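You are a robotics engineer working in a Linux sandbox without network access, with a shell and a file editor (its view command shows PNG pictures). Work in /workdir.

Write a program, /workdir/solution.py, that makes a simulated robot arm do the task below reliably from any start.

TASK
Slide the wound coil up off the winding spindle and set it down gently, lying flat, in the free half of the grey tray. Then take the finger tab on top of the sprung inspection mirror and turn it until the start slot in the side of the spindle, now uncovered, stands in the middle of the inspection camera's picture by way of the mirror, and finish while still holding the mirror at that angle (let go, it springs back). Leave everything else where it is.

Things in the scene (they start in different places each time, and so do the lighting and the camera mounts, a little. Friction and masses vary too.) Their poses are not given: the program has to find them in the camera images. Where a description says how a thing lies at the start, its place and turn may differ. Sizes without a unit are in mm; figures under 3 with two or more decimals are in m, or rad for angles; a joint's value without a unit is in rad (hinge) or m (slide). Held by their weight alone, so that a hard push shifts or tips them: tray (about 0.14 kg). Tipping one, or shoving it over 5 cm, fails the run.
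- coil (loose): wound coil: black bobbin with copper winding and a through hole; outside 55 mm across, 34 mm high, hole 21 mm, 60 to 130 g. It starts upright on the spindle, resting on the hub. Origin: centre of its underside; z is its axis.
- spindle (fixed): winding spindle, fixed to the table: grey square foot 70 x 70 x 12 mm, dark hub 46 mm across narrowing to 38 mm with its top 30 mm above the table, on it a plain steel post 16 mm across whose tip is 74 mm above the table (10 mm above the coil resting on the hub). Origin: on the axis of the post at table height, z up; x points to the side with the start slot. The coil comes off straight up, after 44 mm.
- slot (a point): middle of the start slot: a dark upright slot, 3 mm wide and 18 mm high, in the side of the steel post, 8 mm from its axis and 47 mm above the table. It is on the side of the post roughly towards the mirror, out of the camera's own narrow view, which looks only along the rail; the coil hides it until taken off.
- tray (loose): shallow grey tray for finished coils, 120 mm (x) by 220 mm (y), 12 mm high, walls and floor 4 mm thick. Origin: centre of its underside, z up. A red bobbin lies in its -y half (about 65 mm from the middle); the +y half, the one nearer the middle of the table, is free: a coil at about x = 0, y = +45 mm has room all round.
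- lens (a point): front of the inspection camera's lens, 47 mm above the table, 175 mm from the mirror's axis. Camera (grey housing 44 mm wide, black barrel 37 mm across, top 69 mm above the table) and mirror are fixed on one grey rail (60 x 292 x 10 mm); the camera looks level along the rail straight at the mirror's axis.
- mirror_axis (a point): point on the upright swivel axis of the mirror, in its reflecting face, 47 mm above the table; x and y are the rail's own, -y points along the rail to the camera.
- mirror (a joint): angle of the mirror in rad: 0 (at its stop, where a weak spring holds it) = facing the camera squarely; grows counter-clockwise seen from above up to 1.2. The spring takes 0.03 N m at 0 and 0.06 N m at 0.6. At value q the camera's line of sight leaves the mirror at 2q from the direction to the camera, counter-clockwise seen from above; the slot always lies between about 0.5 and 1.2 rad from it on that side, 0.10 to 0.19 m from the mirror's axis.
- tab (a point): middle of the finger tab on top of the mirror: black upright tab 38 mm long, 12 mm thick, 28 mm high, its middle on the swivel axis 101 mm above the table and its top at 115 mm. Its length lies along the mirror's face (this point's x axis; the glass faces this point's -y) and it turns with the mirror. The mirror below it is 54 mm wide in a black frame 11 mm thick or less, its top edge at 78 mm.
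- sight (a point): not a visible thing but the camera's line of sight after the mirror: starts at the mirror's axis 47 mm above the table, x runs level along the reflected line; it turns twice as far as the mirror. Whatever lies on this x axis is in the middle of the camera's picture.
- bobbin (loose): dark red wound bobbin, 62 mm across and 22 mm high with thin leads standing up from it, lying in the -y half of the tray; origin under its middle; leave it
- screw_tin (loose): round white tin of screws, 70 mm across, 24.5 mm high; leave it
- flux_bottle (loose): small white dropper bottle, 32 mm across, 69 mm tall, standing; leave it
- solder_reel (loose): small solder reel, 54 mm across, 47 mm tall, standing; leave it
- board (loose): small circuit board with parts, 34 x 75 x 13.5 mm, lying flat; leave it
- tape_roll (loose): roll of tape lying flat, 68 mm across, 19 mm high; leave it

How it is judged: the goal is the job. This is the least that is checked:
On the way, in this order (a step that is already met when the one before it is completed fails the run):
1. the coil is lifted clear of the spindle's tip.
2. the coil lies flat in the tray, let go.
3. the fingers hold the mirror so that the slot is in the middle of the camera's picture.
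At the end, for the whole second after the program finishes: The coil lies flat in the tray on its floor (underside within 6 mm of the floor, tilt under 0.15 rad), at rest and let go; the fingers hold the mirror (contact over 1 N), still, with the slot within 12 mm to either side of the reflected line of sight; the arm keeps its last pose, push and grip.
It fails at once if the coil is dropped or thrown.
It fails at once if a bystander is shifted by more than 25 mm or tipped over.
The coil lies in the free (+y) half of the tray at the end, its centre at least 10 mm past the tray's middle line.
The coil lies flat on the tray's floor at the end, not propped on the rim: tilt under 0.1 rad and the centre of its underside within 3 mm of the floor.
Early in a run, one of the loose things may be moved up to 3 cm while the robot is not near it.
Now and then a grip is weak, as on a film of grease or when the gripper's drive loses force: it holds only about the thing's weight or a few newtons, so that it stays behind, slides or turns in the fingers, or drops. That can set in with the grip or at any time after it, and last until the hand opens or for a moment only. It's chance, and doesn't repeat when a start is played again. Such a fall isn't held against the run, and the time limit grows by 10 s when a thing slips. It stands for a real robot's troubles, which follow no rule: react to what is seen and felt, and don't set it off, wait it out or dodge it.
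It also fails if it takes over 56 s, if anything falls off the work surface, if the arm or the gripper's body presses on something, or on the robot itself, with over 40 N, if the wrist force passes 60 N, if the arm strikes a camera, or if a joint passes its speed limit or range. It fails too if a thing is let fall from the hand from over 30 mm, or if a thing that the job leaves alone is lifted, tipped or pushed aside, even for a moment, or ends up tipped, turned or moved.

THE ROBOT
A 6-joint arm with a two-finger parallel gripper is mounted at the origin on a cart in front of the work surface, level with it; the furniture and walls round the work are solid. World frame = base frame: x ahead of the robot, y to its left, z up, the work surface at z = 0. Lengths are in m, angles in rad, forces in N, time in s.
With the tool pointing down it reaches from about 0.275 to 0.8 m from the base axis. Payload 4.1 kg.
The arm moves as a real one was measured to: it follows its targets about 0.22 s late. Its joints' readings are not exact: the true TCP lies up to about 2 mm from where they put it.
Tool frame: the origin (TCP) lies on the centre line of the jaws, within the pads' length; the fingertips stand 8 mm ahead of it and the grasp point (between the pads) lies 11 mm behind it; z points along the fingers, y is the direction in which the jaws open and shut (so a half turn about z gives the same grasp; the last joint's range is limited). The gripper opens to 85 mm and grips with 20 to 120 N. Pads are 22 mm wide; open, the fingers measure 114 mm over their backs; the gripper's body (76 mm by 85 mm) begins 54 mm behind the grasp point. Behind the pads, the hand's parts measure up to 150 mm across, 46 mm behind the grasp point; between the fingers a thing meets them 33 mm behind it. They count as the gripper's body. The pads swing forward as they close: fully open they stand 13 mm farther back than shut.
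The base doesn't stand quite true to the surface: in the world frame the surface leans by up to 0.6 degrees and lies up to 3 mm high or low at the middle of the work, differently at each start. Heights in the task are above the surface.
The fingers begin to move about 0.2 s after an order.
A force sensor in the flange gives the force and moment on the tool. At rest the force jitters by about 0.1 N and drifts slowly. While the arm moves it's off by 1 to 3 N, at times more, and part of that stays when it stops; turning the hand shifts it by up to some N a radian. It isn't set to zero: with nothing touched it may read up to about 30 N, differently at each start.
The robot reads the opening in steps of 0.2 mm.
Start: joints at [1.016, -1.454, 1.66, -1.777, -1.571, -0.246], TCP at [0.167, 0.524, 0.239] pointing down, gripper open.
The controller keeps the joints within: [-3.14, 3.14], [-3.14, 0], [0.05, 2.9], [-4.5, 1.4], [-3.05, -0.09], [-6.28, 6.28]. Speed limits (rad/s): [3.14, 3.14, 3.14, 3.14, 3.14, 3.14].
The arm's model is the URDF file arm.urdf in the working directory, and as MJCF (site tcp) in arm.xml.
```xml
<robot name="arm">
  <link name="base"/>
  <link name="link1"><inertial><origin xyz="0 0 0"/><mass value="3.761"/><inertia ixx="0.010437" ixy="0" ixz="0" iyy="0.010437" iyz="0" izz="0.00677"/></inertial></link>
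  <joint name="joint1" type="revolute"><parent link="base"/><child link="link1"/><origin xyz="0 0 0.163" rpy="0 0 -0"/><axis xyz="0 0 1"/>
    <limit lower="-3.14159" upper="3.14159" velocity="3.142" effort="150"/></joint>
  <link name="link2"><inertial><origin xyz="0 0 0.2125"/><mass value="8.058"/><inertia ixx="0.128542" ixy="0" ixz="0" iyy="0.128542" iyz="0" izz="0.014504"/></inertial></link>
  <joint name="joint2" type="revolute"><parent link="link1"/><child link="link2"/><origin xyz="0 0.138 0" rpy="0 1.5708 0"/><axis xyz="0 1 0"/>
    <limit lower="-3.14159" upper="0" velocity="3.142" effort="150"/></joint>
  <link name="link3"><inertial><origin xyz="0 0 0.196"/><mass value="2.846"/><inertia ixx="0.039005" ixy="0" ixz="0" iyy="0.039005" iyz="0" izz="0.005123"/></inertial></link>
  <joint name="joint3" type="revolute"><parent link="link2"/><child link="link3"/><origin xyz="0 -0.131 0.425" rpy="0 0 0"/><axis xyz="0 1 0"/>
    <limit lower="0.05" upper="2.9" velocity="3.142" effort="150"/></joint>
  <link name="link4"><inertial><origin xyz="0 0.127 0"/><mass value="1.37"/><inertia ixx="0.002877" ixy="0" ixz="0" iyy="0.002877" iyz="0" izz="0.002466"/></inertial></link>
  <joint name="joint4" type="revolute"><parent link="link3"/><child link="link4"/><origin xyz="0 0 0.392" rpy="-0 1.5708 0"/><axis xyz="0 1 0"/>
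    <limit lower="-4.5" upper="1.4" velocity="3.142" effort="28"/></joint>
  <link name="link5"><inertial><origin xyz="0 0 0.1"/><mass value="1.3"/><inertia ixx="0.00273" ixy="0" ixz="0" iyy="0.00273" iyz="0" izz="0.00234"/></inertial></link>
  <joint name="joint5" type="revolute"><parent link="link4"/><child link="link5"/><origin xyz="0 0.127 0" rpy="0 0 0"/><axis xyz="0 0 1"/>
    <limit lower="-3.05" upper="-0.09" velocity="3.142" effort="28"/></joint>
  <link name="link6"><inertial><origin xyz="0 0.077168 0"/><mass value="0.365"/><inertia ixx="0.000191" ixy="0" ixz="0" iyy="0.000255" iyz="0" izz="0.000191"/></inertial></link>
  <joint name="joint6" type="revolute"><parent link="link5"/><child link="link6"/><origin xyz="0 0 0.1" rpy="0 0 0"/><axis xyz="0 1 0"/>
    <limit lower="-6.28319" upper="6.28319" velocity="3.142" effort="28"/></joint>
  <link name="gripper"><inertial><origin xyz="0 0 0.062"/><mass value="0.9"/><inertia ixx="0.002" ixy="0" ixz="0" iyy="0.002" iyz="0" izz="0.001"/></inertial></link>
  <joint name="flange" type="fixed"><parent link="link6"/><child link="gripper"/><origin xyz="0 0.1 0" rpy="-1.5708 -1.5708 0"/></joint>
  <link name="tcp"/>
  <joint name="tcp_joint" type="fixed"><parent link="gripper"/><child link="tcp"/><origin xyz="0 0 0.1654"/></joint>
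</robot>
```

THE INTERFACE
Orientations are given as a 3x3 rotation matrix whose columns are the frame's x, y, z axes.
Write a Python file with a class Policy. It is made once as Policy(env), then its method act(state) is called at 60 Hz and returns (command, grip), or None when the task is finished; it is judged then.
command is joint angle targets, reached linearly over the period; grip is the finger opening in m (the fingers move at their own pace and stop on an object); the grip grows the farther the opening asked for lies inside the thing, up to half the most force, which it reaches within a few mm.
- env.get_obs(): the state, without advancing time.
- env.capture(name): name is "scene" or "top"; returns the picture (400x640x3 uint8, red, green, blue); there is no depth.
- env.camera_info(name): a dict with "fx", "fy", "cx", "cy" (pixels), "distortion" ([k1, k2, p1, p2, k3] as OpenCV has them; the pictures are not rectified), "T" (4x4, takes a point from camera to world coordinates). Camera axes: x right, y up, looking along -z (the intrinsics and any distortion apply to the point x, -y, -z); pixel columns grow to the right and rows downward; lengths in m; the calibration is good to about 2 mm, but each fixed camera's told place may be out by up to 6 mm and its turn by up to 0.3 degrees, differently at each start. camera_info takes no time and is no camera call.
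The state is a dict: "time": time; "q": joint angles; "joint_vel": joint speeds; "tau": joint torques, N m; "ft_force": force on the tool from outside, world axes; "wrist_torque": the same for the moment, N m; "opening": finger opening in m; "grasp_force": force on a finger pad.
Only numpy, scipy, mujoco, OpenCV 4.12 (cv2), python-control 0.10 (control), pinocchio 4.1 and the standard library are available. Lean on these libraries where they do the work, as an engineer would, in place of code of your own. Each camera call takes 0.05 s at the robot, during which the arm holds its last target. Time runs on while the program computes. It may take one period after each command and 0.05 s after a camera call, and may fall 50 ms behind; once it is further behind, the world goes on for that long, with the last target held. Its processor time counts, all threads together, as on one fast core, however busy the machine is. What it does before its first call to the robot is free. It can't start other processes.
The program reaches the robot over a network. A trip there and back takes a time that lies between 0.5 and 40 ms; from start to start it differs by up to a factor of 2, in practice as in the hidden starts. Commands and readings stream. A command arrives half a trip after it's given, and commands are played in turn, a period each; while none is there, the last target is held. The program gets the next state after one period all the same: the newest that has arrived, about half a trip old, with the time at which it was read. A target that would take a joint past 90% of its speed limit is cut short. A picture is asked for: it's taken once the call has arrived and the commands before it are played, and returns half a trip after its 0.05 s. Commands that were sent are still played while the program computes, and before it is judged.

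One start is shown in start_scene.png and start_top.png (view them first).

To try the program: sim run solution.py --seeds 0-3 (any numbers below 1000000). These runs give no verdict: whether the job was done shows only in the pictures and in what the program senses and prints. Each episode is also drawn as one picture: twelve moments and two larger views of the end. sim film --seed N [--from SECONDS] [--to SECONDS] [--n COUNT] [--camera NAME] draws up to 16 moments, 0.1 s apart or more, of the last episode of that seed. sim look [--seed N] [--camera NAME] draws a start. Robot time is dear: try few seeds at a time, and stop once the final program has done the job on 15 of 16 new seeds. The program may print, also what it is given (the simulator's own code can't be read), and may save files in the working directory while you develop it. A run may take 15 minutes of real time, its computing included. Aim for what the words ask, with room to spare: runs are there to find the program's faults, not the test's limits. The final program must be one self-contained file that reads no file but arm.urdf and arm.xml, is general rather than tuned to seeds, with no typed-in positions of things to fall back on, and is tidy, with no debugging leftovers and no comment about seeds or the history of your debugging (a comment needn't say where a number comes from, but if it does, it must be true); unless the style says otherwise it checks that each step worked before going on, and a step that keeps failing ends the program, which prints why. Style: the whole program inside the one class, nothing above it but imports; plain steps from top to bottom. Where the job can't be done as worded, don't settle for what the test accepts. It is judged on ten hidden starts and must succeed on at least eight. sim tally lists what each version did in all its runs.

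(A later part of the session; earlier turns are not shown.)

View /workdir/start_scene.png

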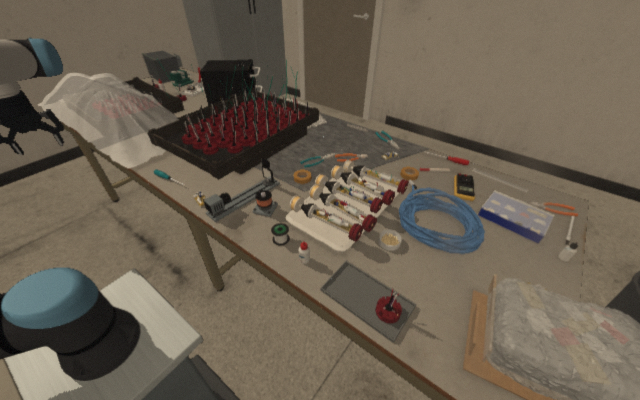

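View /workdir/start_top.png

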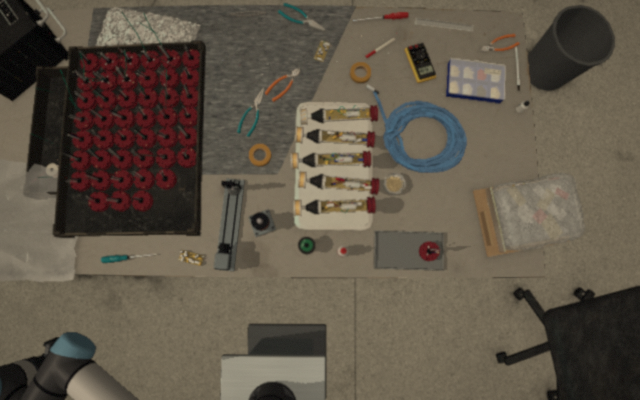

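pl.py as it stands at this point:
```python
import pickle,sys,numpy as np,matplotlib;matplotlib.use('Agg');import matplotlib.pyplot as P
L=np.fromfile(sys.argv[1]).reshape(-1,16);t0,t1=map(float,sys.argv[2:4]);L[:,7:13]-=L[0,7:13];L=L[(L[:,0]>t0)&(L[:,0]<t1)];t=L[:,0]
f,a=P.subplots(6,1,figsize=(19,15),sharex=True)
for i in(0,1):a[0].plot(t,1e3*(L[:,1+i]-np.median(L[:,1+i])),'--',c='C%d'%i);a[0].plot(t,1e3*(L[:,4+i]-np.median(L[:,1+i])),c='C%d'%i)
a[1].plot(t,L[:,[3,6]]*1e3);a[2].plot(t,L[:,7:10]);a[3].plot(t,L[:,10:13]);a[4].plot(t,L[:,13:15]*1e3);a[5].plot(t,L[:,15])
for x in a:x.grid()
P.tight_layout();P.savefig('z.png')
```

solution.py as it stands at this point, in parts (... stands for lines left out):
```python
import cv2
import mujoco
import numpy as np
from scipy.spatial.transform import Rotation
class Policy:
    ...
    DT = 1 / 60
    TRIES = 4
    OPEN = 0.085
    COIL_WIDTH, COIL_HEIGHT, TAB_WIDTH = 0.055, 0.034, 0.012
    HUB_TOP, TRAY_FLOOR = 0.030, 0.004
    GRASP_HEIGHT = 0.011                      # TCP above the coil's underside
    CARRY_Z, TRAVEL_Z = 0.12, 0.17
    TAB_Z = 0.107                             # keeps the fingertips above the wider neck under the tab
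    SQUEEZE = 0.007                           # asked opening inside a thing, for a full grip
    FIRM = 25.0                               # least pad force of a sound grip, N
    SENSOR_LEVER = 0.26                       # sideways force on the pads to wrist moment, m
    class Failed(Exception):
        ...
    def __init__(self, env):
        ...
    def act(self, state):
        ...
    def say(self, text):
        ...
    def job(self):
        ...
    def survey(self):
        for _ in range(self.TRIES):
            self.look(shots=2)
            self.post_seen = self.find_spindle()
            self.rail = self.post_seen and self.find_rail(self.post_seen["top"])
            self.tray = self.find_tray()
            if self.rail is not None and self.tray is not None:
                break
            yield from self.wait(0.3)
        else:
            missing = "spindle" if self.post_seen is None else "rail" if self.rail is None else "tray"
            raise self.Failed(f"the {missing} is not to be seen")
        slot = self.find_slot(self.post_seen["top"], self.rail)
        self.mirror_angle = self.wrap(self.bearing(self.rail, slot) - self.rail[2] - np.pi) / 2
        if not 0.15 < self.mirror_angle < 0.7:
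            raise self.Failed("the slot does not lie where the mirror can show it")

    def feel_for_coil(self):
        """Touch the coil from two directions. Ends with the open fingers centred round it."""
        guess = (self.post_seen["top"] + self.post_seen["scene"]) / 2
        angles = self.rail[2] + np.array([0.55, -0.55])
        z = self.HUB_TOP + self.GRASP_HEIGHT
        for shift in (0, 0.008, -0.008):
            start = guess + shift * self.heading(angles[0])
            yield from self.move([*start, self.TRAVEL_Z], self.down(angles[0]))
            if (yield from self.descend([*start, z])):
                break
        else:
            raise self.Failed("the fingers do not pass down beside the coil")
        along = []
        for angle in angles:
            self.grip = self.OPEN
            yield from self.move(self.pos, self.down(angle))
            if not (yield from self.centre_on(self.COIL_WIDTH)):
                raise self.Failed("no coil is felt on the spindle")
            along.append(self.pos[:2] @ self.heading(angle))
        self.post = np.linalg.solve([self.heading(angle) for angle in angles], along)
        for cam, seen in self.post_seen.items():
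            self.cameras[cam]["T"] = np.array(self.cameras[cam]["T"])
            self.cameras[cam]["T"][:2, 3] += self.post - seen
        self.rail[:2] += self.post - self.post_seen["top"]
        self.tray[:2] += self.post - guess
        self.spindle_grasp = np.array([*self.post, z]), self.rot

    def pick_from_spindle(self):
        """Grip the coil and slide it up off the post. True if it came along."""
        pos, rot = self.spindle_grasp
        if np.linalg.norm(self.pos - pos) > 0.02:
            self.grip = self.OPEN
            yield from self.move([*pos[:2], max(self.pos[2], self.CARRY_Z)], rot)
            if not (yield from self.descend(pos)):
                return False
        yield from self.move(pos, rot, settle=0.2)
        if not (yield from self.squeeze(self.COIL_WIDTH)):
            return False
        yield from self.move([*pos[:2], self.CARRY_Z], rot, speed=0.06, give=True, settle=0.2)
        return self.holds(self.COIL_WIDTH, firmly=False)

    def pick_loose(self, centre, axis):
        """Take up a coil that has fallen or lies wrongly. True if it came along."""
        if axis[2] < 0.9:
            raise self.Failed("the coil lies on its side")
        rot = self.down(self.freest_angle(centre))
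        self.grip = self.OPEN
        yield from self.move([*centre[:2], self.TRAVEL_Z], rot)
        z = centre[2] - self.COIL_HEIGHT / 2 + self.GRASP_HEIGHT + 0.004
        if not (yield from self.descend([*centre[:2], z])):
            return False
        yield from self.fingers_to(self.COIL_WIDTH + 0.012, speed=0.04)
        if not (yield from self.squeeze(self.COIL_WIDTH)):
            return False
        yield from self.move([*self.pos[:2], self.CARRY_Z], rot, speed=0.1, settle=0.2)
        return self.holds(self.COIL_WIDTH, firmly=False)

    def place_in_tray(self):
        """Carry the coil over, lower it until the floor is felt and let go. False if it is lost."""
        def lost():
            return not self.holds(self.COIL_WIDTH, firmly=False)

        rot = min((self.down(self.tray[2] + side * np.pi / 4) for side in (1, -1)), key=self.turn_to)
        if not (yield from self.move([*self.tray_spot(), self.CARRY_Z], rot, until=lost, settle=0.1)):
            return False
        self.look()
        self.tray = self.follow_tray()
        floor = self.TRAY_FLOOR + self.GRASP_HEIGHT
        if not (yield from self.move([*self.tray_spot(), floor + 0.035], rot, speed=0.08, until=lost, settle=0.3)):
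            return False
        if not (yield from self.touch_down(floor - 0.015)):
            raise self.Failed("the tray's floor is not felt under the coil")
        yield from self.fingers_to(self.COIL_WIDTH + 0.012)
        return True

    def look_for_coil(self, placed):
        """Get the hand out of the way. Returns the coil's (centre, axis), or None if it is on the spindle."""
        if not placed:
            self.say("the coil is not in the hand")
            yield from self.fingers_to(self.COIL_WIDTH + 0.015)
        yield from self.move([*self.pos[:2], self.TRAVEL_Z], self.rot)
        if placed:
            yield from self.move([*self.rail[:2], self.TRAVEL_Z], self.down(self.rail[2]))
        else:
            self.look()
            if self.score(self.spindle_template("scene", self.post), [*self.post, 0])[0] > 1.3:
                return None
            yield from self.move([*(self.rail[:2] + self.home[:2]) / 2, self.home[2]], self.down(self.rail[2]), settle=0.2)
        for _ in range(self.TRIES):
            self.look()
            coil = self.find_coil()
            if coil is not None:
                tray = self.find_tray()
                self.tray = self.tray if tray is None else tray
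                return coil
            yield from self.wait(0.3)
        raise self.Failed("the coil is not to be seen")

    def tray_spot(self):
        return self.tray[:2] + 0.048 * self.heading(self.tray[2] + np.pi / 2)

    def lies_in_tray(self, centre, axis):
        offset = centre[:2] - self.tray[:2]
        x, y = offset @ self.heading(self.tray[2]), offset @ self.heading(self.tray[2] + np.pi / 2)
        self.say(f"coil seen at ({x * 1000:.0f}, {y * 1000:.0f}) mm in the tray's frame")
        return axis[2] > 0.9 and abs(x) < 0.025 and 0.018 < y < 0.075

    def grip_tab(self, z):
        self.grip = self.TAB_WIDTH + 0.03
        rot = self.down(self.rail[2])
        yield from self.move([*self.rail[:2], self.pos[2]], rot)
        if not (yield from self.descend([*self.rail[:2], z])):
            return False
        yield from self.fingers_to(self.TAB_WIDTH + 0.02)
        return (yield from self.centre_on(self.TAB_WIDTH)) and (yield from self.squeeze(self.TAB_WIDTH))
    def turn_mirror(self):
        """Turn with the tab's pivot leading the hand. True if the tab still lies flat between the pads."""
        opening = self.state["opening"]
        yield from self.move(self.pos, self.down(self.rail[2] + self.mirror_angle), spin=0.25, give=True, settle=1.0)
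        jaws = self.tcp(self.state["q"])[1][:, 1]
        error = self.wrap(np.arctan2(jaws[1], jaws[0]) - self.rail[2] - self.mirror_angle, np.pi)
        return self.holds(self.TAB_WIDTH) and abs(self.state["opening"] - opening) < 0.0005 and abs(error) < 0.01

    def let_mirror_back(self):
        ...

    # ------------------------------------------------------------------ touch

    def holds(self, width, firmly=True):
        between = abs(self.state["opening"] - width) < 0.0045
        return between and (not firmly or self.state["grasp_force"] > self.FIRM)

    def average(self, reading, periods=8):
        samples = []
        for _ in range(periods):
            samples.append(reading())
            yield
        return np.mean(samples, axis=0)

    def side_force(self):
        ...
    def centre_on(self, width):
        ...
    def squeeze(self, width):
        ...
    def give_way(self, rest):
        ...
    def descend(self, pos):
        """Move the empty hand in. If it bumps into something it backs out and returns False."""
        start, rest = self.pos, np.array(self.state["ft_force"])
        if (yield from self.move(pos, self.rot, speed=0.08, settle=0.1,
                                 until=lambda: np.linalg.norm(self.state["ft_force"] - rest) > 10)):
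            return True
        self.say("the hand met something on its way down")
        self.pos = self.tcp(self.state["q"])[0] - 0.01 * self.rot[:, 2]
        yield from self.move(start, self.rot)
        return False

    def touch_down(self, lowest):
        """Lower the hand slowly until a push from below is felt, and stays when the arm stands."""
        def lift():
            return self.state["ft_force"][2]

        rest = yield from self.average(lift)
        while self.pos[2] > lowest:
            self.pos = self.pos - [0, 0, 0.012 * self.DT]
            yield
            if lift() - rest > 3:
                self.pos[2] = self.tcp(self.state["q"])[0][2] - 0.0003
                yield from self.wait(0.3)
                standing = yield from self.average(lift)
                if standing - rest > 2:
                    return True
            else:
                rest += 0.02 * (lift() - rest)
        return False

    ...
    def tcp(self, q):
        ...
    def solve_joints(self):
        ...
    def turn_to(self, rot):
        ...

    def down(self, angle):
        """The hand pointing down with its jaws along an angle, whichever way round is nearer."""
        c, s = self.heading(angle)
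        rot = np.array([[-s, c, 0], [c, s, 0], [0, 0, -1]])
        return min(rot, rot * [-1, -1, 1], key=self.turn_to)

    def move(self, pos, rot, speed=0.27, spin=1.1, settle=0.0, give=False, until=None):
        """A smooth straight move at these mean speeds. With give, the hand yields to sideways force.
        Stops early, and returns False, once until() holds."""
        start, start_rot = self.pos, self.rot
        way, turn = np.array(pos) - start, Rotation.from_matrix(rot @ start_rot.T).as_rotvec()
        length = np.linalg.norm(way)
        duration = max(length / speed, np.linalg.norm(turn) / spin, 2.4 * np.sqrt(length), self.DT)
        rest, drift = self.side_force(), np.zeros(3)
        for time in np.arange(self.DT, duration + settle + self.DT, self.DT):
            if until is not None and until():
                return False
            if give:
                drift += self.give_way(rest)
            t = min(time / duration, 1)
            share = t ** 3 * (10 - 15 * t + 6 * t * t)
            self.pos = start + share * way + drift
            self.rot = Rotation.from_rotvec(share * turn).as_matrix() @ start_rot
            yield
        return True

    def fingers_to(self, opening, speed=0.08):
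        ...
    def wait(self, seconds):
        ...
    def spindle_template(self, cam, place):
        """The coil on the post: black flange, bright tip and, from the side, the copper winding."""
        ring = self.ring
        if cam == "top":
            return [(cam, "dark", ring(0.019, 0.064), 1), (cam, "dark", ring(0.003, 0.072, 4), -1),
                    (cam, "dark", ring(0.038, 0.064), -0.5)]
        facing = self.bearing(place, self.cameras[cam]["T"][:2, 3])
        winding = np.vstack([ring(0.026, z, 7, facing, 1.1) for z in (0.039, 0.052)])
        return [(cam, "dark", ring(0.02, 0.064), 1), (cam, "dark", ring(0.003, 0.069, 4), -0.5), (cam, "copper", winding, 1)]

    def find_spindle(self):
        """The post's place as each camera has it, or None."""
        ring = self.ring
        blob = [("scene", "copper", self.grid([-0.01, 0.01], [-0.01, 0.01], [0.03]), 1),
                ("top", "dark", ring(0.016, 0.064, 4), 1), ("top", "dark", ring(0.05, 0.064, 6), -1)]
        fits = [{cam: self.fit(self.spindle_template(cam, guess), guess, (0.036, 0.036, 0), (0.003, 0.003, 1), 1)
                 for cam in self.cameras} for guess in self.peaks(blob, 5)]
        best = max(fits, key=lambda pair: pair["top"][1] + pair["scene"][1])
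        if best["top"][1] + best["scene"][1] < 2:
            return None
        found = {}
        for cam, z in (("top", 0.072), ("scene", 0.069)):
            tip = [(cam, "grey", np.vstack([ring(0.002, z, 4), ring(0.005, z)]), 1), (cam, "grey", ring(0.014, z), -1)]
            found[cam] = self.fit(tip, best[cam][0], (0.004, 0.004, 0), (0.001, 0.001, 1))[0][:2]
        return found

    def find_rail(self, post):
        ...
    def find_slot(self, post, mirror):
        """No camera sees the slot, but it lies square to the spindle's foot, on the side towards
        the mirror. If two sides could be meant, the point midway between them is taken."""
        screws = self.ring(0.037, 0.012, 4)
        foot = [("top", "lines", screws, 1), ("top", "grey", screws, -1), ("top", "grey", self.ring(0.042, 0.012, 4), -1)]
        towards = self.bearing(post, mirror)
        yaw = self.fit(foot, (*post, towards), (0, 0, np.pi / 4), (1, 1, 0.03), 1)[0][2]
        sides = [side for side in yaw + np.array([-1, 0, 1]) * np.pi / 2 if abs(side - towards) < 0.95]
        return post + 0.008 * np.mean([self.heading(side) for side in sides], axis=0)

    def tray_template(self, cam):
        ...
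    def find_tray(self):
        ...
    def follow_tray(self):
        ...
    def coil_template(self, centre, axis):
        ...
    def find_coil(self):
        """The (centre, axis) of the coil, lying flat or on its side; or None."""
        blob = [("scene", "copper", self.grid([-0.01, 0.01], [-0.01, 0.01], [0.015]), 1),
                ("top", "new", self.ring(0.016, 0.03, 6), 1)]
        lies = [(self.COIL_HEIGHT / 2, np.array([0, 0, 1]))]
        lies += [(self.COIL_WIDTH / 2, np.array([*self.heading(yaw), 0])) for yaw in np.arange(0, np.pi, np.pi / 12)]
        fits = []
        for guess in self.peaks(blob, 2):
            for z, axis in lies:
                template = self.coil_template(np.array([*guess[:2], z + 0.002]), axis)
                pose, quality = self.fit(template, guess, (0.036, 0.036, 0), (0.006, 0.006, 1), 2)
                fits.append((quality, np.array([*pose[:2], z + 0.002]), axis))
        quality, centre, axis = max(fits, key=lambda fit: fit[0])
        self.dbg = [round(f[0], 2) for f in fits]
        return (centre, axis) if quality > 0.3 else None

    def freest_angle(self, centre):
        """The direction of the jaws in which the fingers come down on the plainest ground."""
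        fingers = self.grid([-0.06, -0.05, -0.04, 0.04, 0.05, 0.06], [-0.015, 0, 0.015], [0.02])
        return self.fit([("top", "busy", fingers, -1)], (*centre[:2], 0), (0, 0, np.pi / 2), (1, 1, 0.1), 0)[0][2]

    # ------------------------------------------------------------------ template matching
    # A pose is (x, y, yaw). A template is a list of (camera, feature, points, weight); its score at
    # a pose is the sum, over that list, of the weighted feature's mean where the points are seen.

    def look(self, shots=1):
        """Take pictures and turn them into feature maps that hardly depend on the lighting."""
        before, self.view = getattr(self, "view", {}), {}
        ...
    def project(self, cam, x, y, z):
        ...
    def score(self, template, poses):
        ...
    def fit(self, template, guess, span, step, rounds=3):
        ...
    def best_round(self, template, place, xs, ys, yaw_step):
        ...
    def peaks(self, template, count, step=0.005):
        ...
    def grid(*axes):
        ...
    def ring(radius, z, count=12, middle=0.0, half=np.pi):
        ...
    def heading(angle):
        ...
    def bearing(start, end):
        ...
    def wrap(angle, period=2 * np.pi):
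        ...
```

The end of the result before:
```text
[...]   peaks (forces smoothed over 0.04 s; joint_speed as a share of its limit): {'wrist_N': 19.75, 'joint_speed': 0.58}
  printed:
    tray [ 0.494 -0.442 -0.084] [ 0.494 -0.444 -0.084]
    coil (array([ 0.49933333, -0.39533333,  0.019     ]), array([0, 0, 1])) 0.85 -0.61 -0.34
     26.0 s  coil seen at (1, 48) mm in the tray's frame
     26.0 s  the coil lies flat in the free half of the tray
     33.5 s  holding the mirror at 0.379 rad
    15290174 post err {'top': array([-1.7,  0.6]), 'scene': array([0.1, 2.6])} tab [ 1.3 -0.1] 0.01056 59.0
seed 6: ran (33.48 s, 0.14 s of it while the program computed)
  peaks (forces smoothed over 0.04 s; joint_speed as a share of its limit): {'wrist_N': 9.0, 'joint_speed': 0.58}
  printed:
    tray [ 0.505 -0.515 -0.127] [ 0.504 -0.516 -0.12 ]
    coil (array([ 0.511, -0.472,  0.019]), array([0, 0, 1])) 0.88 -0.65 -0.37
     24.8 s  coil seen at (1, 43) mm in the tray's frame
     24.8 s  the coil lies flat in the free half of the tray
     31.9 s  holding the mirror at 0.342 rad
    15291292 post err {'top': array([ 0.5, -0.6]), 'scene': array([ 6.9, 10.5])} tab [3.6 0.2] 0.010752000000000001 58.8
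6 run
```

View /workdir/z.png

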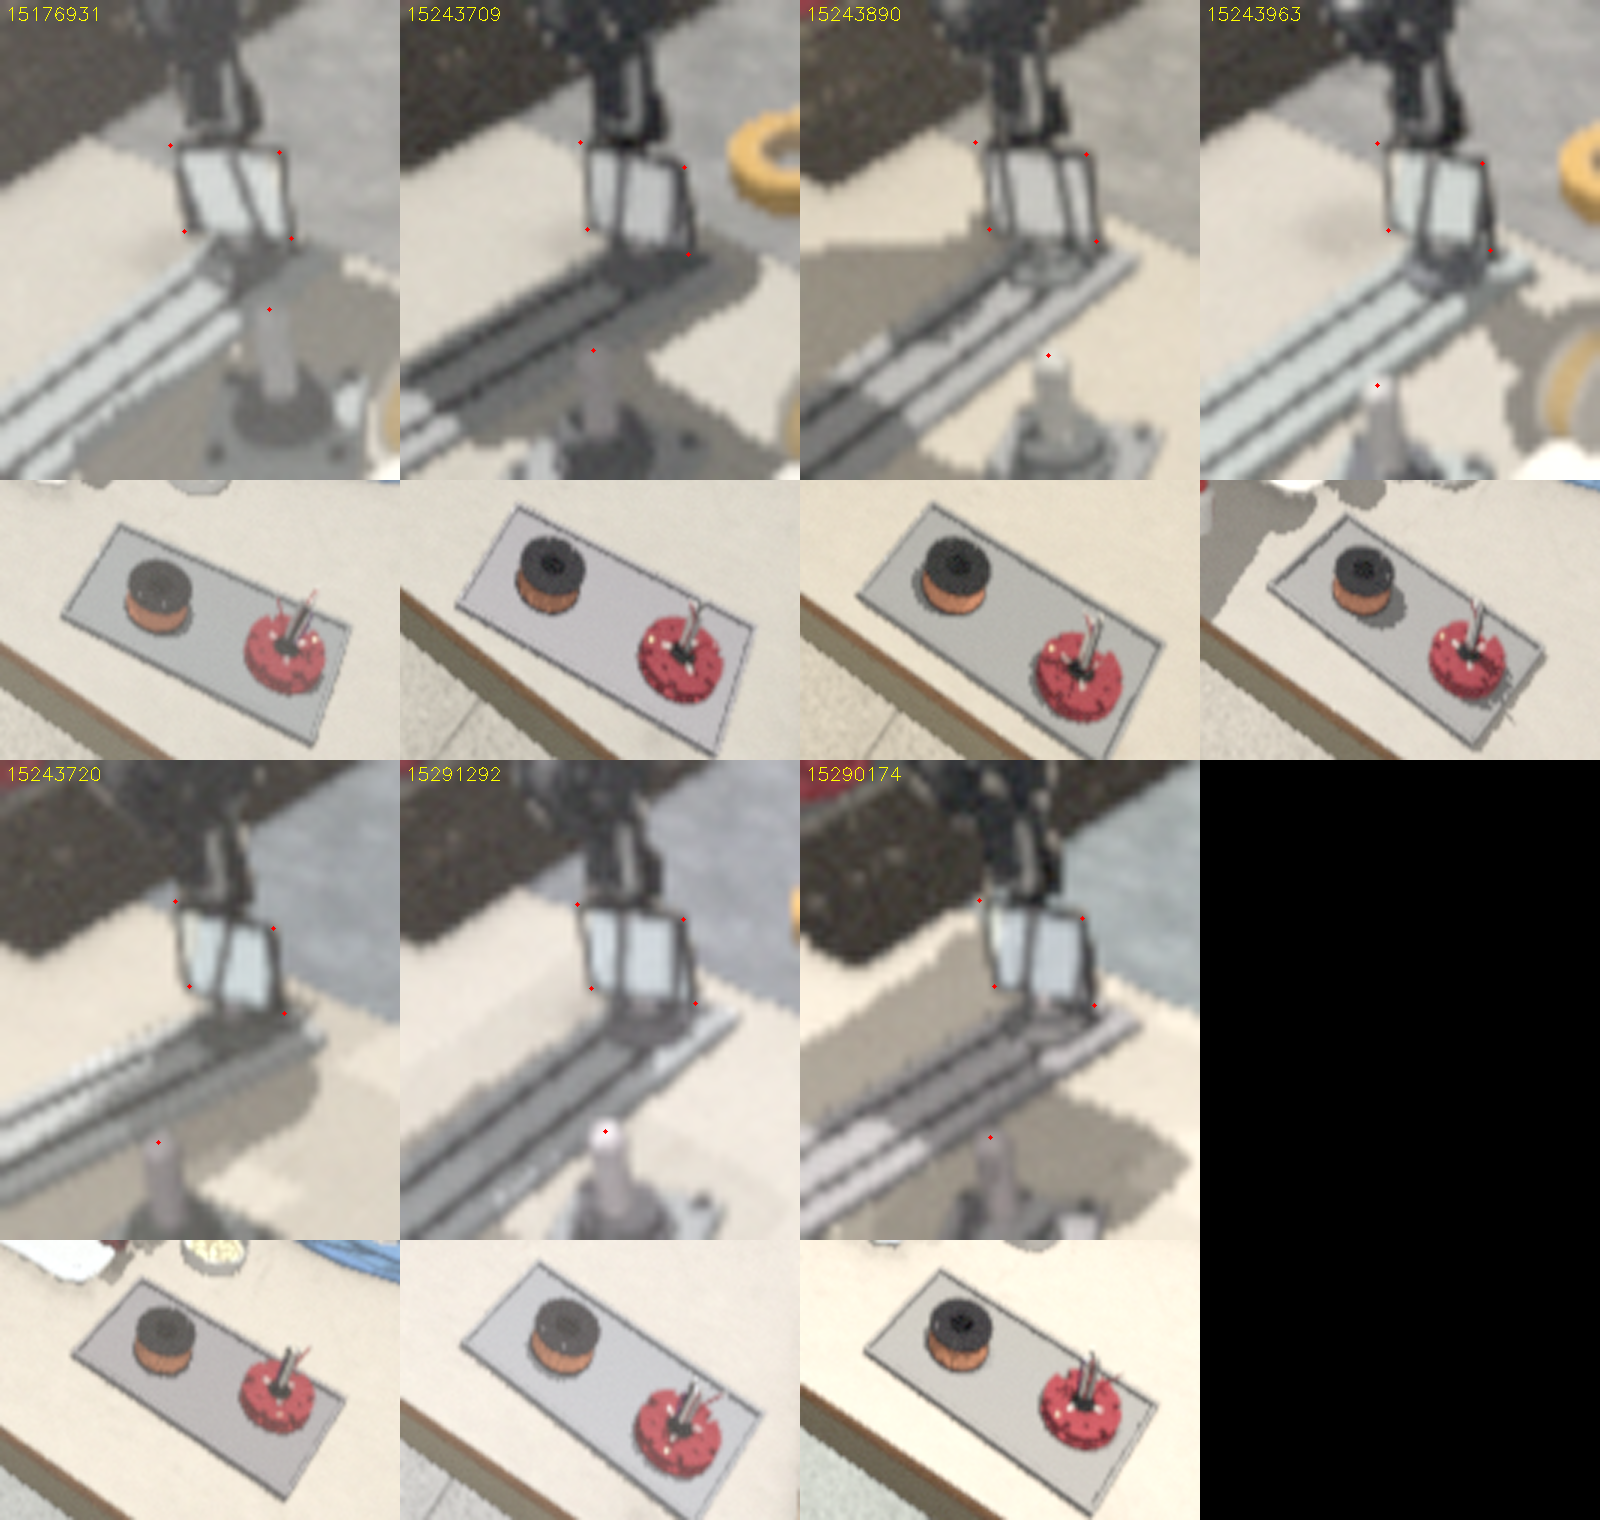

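```bash
cd /workdir; python3 - <<'E'
s=open('solution.py').read()
def rep(a,b):
    global s
    assert s.count(a)==1,a
    s=s.replace(a,b)
def between(a,b,new):
    global s
    i=s.index(a);j=s.index(b,i);s=s[:i]+new+s[j:]
between("        slot = self.find_slot(","    def feel_for_coil",'''        self.slot_offset = self.find_slot(self.post_seen["top"], self.rail)

''')
rep("""        return post + 0.008 * np.mean(""","""        return 0.008 * np.mean(""")
rep('''"""No camera sees the slot, but it lies square to the spindle's foot, on the side towards
        the mirror. If two sides could be meant, the point midway between them is taken."""''','''"""The slot's offset from the post's axis. No camera sees it, but it lies square to the foot,
        on the side towards the mirror. If two sides could be meant, the point between them is taken."""''')
between("    def pick_from_spindle","    def tray_spot",'''    def pick_from_spindle(self):
        """Grip the coil and slide it up off the post. True if it came along."""
        pos, rot = self.spindle_grasp
        if np.linalg.norm(self.pos - pos) > 0.02:
            self.grip = self.OPEN
            yield from self.move([*pos[:2], self.pos[2]], rot)
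            if not (yield from self.descend(pos)):
                return False
            yield from self.fingers_to(self.COIL_WIDTH + 0.012)
        yield from self.move(pos, rot, settle=0.2)
        self.lean = 0.0
        if not (yield from self.squeeze(self.COIL_WIDTH)):
            return False
        yield from self.move([*pos[:2], self.CARRY_Z], rot, speed=0.06, give=True, settle=0.2)
        return not self.empty()

    def pick_loose(self, centre, axis):
        """Take up a coil that has fallen or lies wrongly. True if it came along. One on its side is
        taken with the hand leaning by 45 degrees; leaning the other way then stands it up."""
        if axis[2] > 0.9:
            self.lean = 0.0
            rot = self.down(self.freest_angle(centre))
            pos = centre + [0, 0, self.GRASP_HEIGHT - self.COIL_HEIGHT / 2 + 0.003]
        else:
            self.lean = np.pi / 4
            rot = self.leaning(self.freest_end(centre, axis) + np.pi, self.lean)
            pos = centre + 0.002 * rot[:, 2]
        self.grip = self.OPEN
        yield from self.move([*pos[:2], self.TRAVEL_Z], rot)
        if not (yield from self.descend(pos)):
            return False
        yield from self.fingers_to(self.COIL_WIDTH + 0.012, speed=0.04)
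        if not (yield from self.squeeze(self.COIL_WIDTH)):
            return False
        yield from self.move([*self.pos[:2], self.CARRY_Z], rot, speed=0.1, settle=0.2)
        if self.lean:
            over = Rotation.from_rotvec(np.cross(rot[:, 2], [0, 0, -1]) / np.sin(self.lean) * 2 * self.lean)
            yield from self.move(self.pos, over.as_matrix() @ rot, until=self.empty)
        return not self.empty()

    def place_in_tray(self):
        """Carry the coil over, lower it until the floor is felt and let go. False if it is lost on the way."""
        if self.lean:
            # The hand leans across the tray, clear of the bobbin, and only turns about the upright to get there.
            turn = self.wrap(self.tray[2] - self.bearing([0, 0], self.rot[:2, 2]), np.pi)
            rot = Rotation.from_rotvec([0, 0, turn]).as_matrix() @ self.rot
        else:
            rot = min((self.down(self.tray[2] + side * np.pi / 4) for side in (1, -1)), key=self.turn_to)
        if not (yield from self.move([*self.tray_spot(), self.CARRY_Z], rot, until=self.empty, settle=0.1)):
            return False
        self.look()
        self.tray = self.follow_tray()
        # The slow part starts high enough for a coil that has slid down to the fingertips.
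        floor = self.TRAY_FLOOR + self.GRASP_HEIGHT
        if not (yield from self.move([*self.tray_spot(), floor + 0.038], rot, speed=0.08, until=self.empty, settle=0.3)):
            return False
        yield from self.touch_down(floor - 0.015)
        yield from self.fingers_to(self.COIL_WIDTH + 0.012)
        return True

    def look_for_coil(self, placed):
        """Get the hand out of the way. Returns the coil's (centre, axis), or None if it is on the spindle."""
        if not placed:
            self.say("the coil is not in the hand")
            yield from self.fingers_to(self.COIL_WIDTH + 0.015)
        yield from self.move([*self.pos[:2], self.TRAVEL_Z], self.rot)
        if not placed and np.linalg.norm(self.pos[:2] - self.post) < 0.05:
            self.look()
            if self.score([self.winding_template(self.post)], [*self.post, 0])[0] > 0.7:
                return None
        lookout = [*self.rail[:2], self.TRAVEL_Z] if placed else [*(self.rail[:2] + self.home[:2]) / 2, self.home[2]]
        yield from self.move(lookout, self.down(self.rail[2]))
        for _ in range(self.TRIES):
            self.look()
            tray, coil = self.find_tray(), self.find_coil()
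            self.tray = self.tray if tray is None else tray
            if coil is not None:
                on_post = np.linalg.norm(coil[0][:2] - self.post) < 0.012 and coil[1][2] > 0.9
                return None if on_post else coil
            yield from self.move(self.home, self.rot, settle=0.3)
        raise self.Failed("the coil is not to be seen")

''')
rep('''        self.say(f"coil seen at ({x * 1000:.0f}, {y * 1000:.0f}) mm in the tray's frame")
        return axis[2] > 0.9 and abs(x) < 0.025 and 0.018 < y < 0.075''','''        flat = axis[2] > 0.9
        self.say(f"coil seen {'flat' if flat else 'on its side'} at ({x * 1000:.0f}, {y * 1000:.0f}) mm in the tray's frame")
        return flat and abs(x) < 0.022 and 0.02 < y < 0.072''')
rep('''        opening = self.state["opening"]
        yield from self.move(self.pos, self.down(self.rail[2] + self.mirror_angle)''','''        self.mirror_angle = self.wrap(self.bearing(self.pos, self.post + self.slot_offset) - self.rail[2] - np.pi) / 2
        if not 0.15 < self.mirror_angle < 0.7:
            raise self.Failed("the slot does not lie where the mirror can show it")
        opening = self.state["opening"]
        yield from self.move(self.pos, self.down(self.rail[2] + self.mirror_angle)''')
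between("    def holds","    def average",'''    def holds(self, width):
        return abs(self.state["opening"] - width) < 0.005 and self.state["grasp_force"] > self.FIRM

    def empty(self):
        return self.state["opening"] < self.grip + 0.001 and self.state["grasp_force"] < 0.5

''')
rep('''        while self.pos[2] > lowest:
''','''        while self.pos[2] > lowest and not self.empty():
''')
rep('''                if standing - rest > 2:
                    return True
            else:
                rest += 0.02 * (lift() - rest)
        return False
''','''                if standing - rest > 2:
                    return
            else:
                rest += 0.02 * (lift() - rest)
''')
rep('''    def move(self, pos''','''    def leaning(self, angle, lean):
        """The hand with level jaws and its fingertips swung out towards an angle."""
        return Rotation.from_rotvec([*(-lean * self.heading(angle + np.pi / 2)), 0]).as_matrix() @ self.down(angle + np.pi / 2)

    def move(self, pos''')
rep('''        self.pos = self.tcp(self.state["q"])[0] - 0.01 * self.rot[:, 2]''','''        self.pos = self.tcp(self.state["q"])[0] + [0, 0, 0.01]''')
between('''        facing = self.bearing(place, self.cameras[cam]''',"    def find_spindle",'''        return [(cam, "dark", ring(0.02, 0.064), 1), (cam, "dark", ring(0.003, 0.069, 4), -0.5), self.winding_template(place)]

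    def winding_template(self, place):
        facing = self.bearing(place, self.cameras["scene"]["T"][:2, 3])
        return "scene", "copper", np.vstack([self.ring(0.026, z, 7, facing, 1.1) for z in (0.039, 0.052)]), 1

''')
between('''        fits = []
        for guess in self.peaks(blob, 2):''',"    def freest_angle",'''        guesses, best = self.peaks(blob, 3), (0.3, None)
        for ground in (0.002, 0.014, 0.028, 0.042, 0.056):
            for guess in guesses:
                for z, axis in lies:
                    template = self.coil_template(np.array([*guess[:2], ground + z]), axis)
                    pose, quality = self.fit(template, guess, (0.036, 0.036, 0), (0.006, 0.006, 1), 2)
                    if quality > best[0]:
                        best = quality, (np.array([*pose[:2], ground + z]), axis)
                self.dbg = best[0]
                if best[0] > 0.7:
                    return best[1]
        return best[1]

''')
rep('''    # ------------------------------------------------------------------ template matching''','''    def freest_end(self, centre, axis):
        """The direction, along a lying coil's axis, in which there is more room for the leaning hand."""
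        hand = self.grid([0.04, 0.06, 0.08, 0.1], [-0.04, -0.02, 0, 0.02, 0.04], [0.04])
        ends = self.bearing([0, 0], axis) + np.array([0, np.pi])
        return ends[self.score([("top", "busy", hand, -1)], [[*centre[:2], end] for end in ends]).argmax()]

    # ------------------------------------------------------------------ template matching''')
open('solution.py','w').write(s)
t=open('tail.txt').read().replace("s.dbg[0],s.dbg[13],max(s.dbg[1:13]+s.dbg[14:])","getattr(s,'dbg',0)");open('tail.txt','w').write(t)
E
cat > inj.txt <<'E'

Dev = Policy
class Policy(Dev):
    done=False
    def pick_from_spindle(s):
        if s.done or MODE not in('stay','side'): return (yield from super().pick_from_spindle())
        pos,rot=s.spindle_grasp
        if MODE=='stay':
            s.done=True
            yield from s.move(pos,rot); yield from s.move([*pos[:2],.12],rot,speed=.06); yield from s.fingers_to(.048); return False
        s.grip=.085
        yield from s.move([*pos[:2],.13],rot)
        rot=s.leaning(s.rail[2]-.1,np.pi/4)
        yield from s.move([*pos[:2],.13],rot)
        yield from s.descend([*pos[:2],.056])
        yield from s.fingers_to(.065); yield from s.squeeze(.055)
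        yield from s.move([*pos[:2],.14],rot,speed=.06,give=True)
        return True
    def place_in_tray(s):
        if s.done: return (yield from super().place_in_tray())
        s.done=True
        rot=s.rot
        if MODE=='side':
            over=Rotation.from_rotvec(np.cross(rot[:,2],[0,0,-1])/np.sin(np.pi/4)*np.pi/2)
            rot=Rotation.from_rotvec([0,0,.5]).as_matrix()@over.as_matrix()@rot; xy=s.tray_spot()
        elif MODE=='rim': xy=s.tray[:2]+.098*s.heading(s.tray[2]+np.pi/2)
        else: xy=np.array([.445,.0])
        yield from s.move([*xy,.13],rot); yield from s.move([*xy,.055 if MODE=='side' else .035],rot,speed=.08,settle=.3)
        yield from s.touch_down(0); yield from s.fingers_to(.07)
        return False
E
for m in stay table rim side; do (cat solution.py tail.txt inj.txt; echo "MODE='$m'") > inj_$m.py; done
sim run inj_stay.py --seeds 7; sim run inj_table.py --seeds 8; sim run inj_rim.py --seeds 11; sim run inj_side.py --seeds 3
```

```text
seed 7: ran (40.7 s, 0.25 s of it while the program computed)
  peaks (forces smoothed over 0.04 s; joint_speed as a share of its limit): {'wrist_N': 12.26, 'joint_speed': 0.58}
  printed:
     13.9 s  the coil is not in the hand
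    tray [ 0.524 -0.433  0.013] [ 0.522 -0.434  0.007]
    coil (array([ 0.52033333, -0.38833333,  0.019     ]), array([0, 0, 1])) 0.8398742691226426
     31.2 s  coil seen flat at (-4, 45) mm in the tray's frame
     31.2 s  the coil lies flat in the free half of the tray
     39.2 s  holding the mirror at 0.499 rad
    15456752 post err {'top': array([0.5, 2.6]), 'scene': array([-0.3,  5.1])} tab [ 1.3 -0.3] 0.010752000000000001 59.3
seed 7 drawn, picture: /workdir/pics/film_25_7.png
1 run
seed 8: ran (49.43 s, 0.27 s of it while the program computed)
  peaks (forces smoothed over 0.04 s; joint_speed as a share of its limit): {'wrist_N': 21.6, 'joint_speed': 0.64}
  printed:
     20.9 s  the coil is not in the hand
    coil (array([ 0.444, -0.002,  0.019]), array([0, 0, 1])) 0.9371212833509119
     23.6 s  coil seen flat at (-114, 428) mm in the tray's frame
    tray [ 0.504 -0.441 -0.124] [ 0.504 -0.441 -0.124]
    coil (array([ 0.51166667, -0.39366667,  0.019     ]), array([0, 0, 1])) 0.9306305655223642
     40.5 s  coil seen flat at (1, 48) mm in the tray's frame
     40.5 s  the coil lies flat in the free half of the tray
     47.9 s  holding the mirror at 0.382 rad
    15514837 post err {'top': array([-1.4, -0.2]), 'scene': array([4.2, 2.8])} tab [ 2.7 -0.2] 0.01056 58.7
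seed 8 drawn, picture: /workdir/pics/film_26_8.png
1 run
seed 11: ran (48.91 s, 0.13 s of it while the program computed)
  peaks (forces smoothed over 0.04 s; joint_speed as a share of its limit): {'wrist_N': 12.56, 'joint_speed': 0.58}
  printed:
     18.8 s  the coil is not in the hand
    coil (array([ 0.512     , -0.37533333,  0.019     ]), array([0, 0, 1])) 0.9502703701043342
     22.7 s  coil seen flat at (4, 91) mm in the tray's frame
    tray [ 0.504 -0.467 -0.044] [ 0.504 -0.467 -0.044]
    coil (array([ 0.50566667, -0.42      ,  0.019     ]), array([0, 0, 1])) 1.0863372638951985
     40.2 s  coil seen flat at (-1, 47) mm in the tray's frame
     40.2 s  the coil lies flat in the free half of the tray
     47.4 s  holding the mirror at 0.317 rad
    15595484 post err {'top': array([-8.2,  0.5]), 'scene': array([-8.5, -2. ])} tab [ 2.5 -0. ] 0.010368 59.9
seed 11 drawn, picture: /workdir/pics/film_27_11.png
1 run
seed 3: ran (56.58 s, 0.17 s of it while the program computed)
  peaks (forces smoothed over 0.04 s; joint_speed as a share of its limit): {'wrist_N': 8.38, 'joint_speed': 0.64}
  printed:
     24.9 s  the coil is not in the hand
    coil (array([ 0.46333333, -0.45366667,  0.0295    ]), array([0.8660254, 0.5      , 0.       ])) 0.7852659876993868
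     29.1 s  coil seen on its side at (-9, 45) mm in the tray's frame
    tray [ 0.478 -0.497  0.146] [ 0.478 -0.497  0.146]
    coil (array([ 0.475, -0.445,  0.019]), array([0, 0, 1])) 0.9698295353306551
     47.8 s  coil seen flat at (3, 52) mm in the tray's frame
     47.8 s  the coil lies flat in the free half of the tray
     55.0 s  holding the mirror at 0.377 rad
    15681032 post err {'top': array([-0.8, -3.8]), 'scene': array([-4.1, -0.6])} tab [ 3.  -0.1] 0.010368 60.3
seed 3 drawn, picture: /workdir/pics/film_28_3.png
1 run
```

View /workdir/pics/film_28_3.png

```bash
cd /workdir; python3 pl.py data/log_15290174.bin 4 22; sim tally
```

View /workdir/z.png

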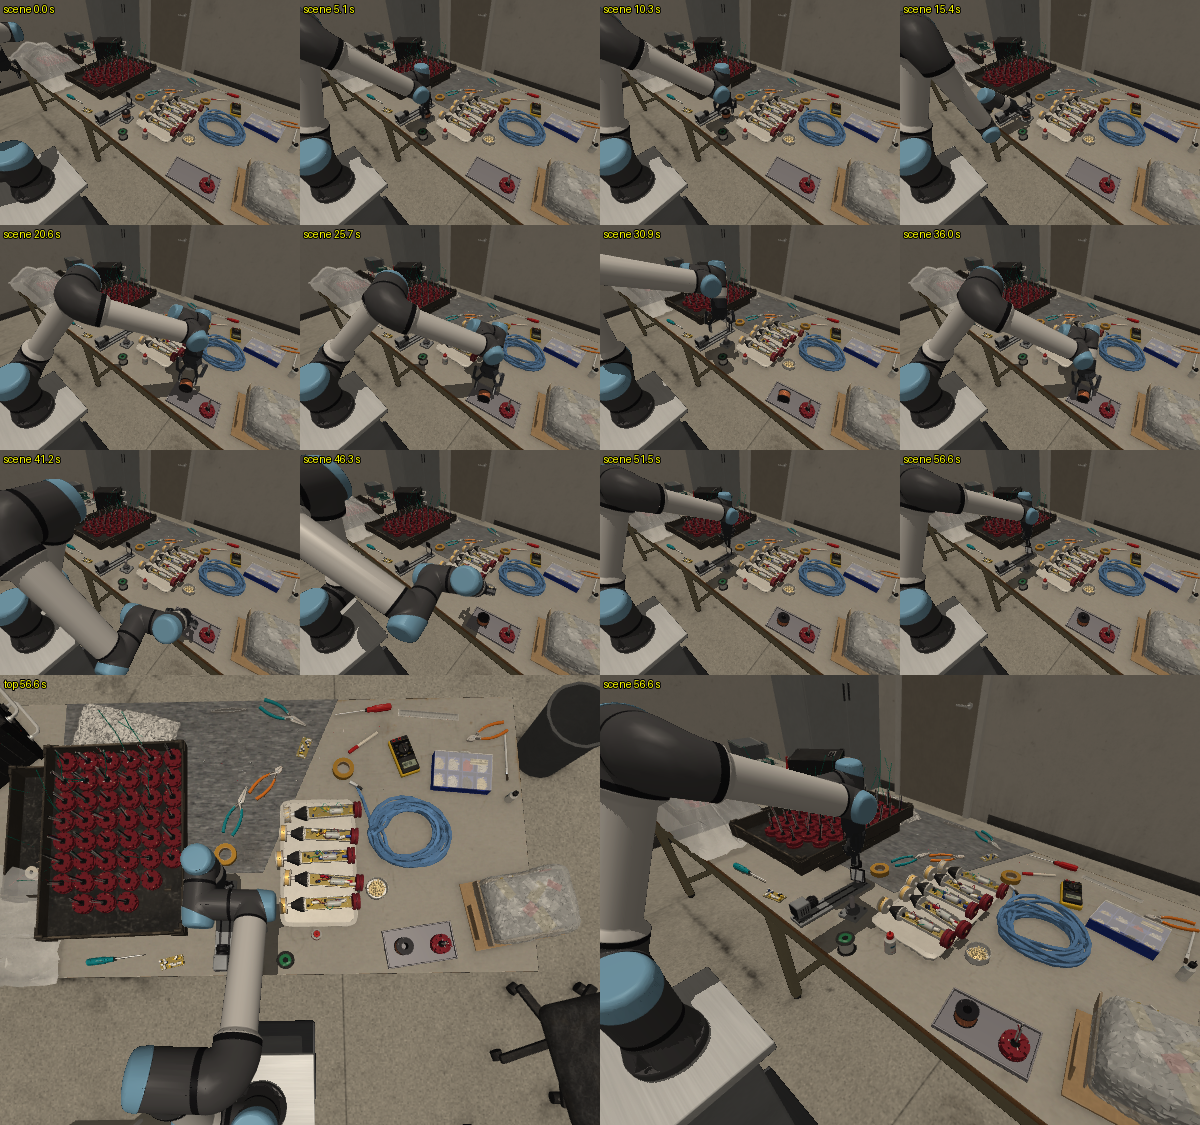

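```text
version 1, probe.py: 2 runs, on seeds 0-1; peak wrist force 0 N, highest fall 0 mm, largest shift of a thing to be left alone 0 mm
version 2, probe.py: 12 runs, on seeds 2-13; peak wrist force 0 N, highest fall 0 mm, largest shift of a thing to be left alone 0 mm
version 3, exp.py: 1 runs, on seeds 0; peak wrist force 49 N, highest fall 0 mm, largest shift of a thing to be left alone 0 mm
version 4, dev.py: 1 runs, on seeds 0; peak wrist force 60 N, highest fall 0 mm, largest shift of a thing to be left alone 0 mm
version 5, dev.py: 1 runs, on seeds 0; peak wrist force 60 N, highest fall 0 mm, largest shift of a thing to be left alone 0 mm
version 6, dev.py: 1 runs, on seeds 0; peak wrist force 12 N, highest fall 0 mm, largest shift of a thing to be left alone 0 mm
version 7, dev.py: 6 runs, on seeds 1-6; peak wrist force 20 N, highest fall 0 mm, largest shift of a thing to be left alone 0 mm
version 8, inj_stay.py: 1 runs, on seeds 7; peak wrist force 12 N, highest fall 0 mm, largest shift of a thing to be left alone 0 mm
version 9, inj_table.py: 1 runs, on seeds 8; peak wrist force 22 N, highest fall 0 mm, largest shift of a thing to be left alone 0 mm
version 10, inj_rim.py: 1 runs, on seeds 11; peak wrist force 13 N, highest fall 1 mm, largest shift of a thing to be left alone 0 mm
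version 11, inj_side.py: 1 runs, on seeds 3; peak wrist force 8 N, highest fall 0 mm, largest shift of a thing to be left alone 0 mm
The program as it stands hasn't run.
```

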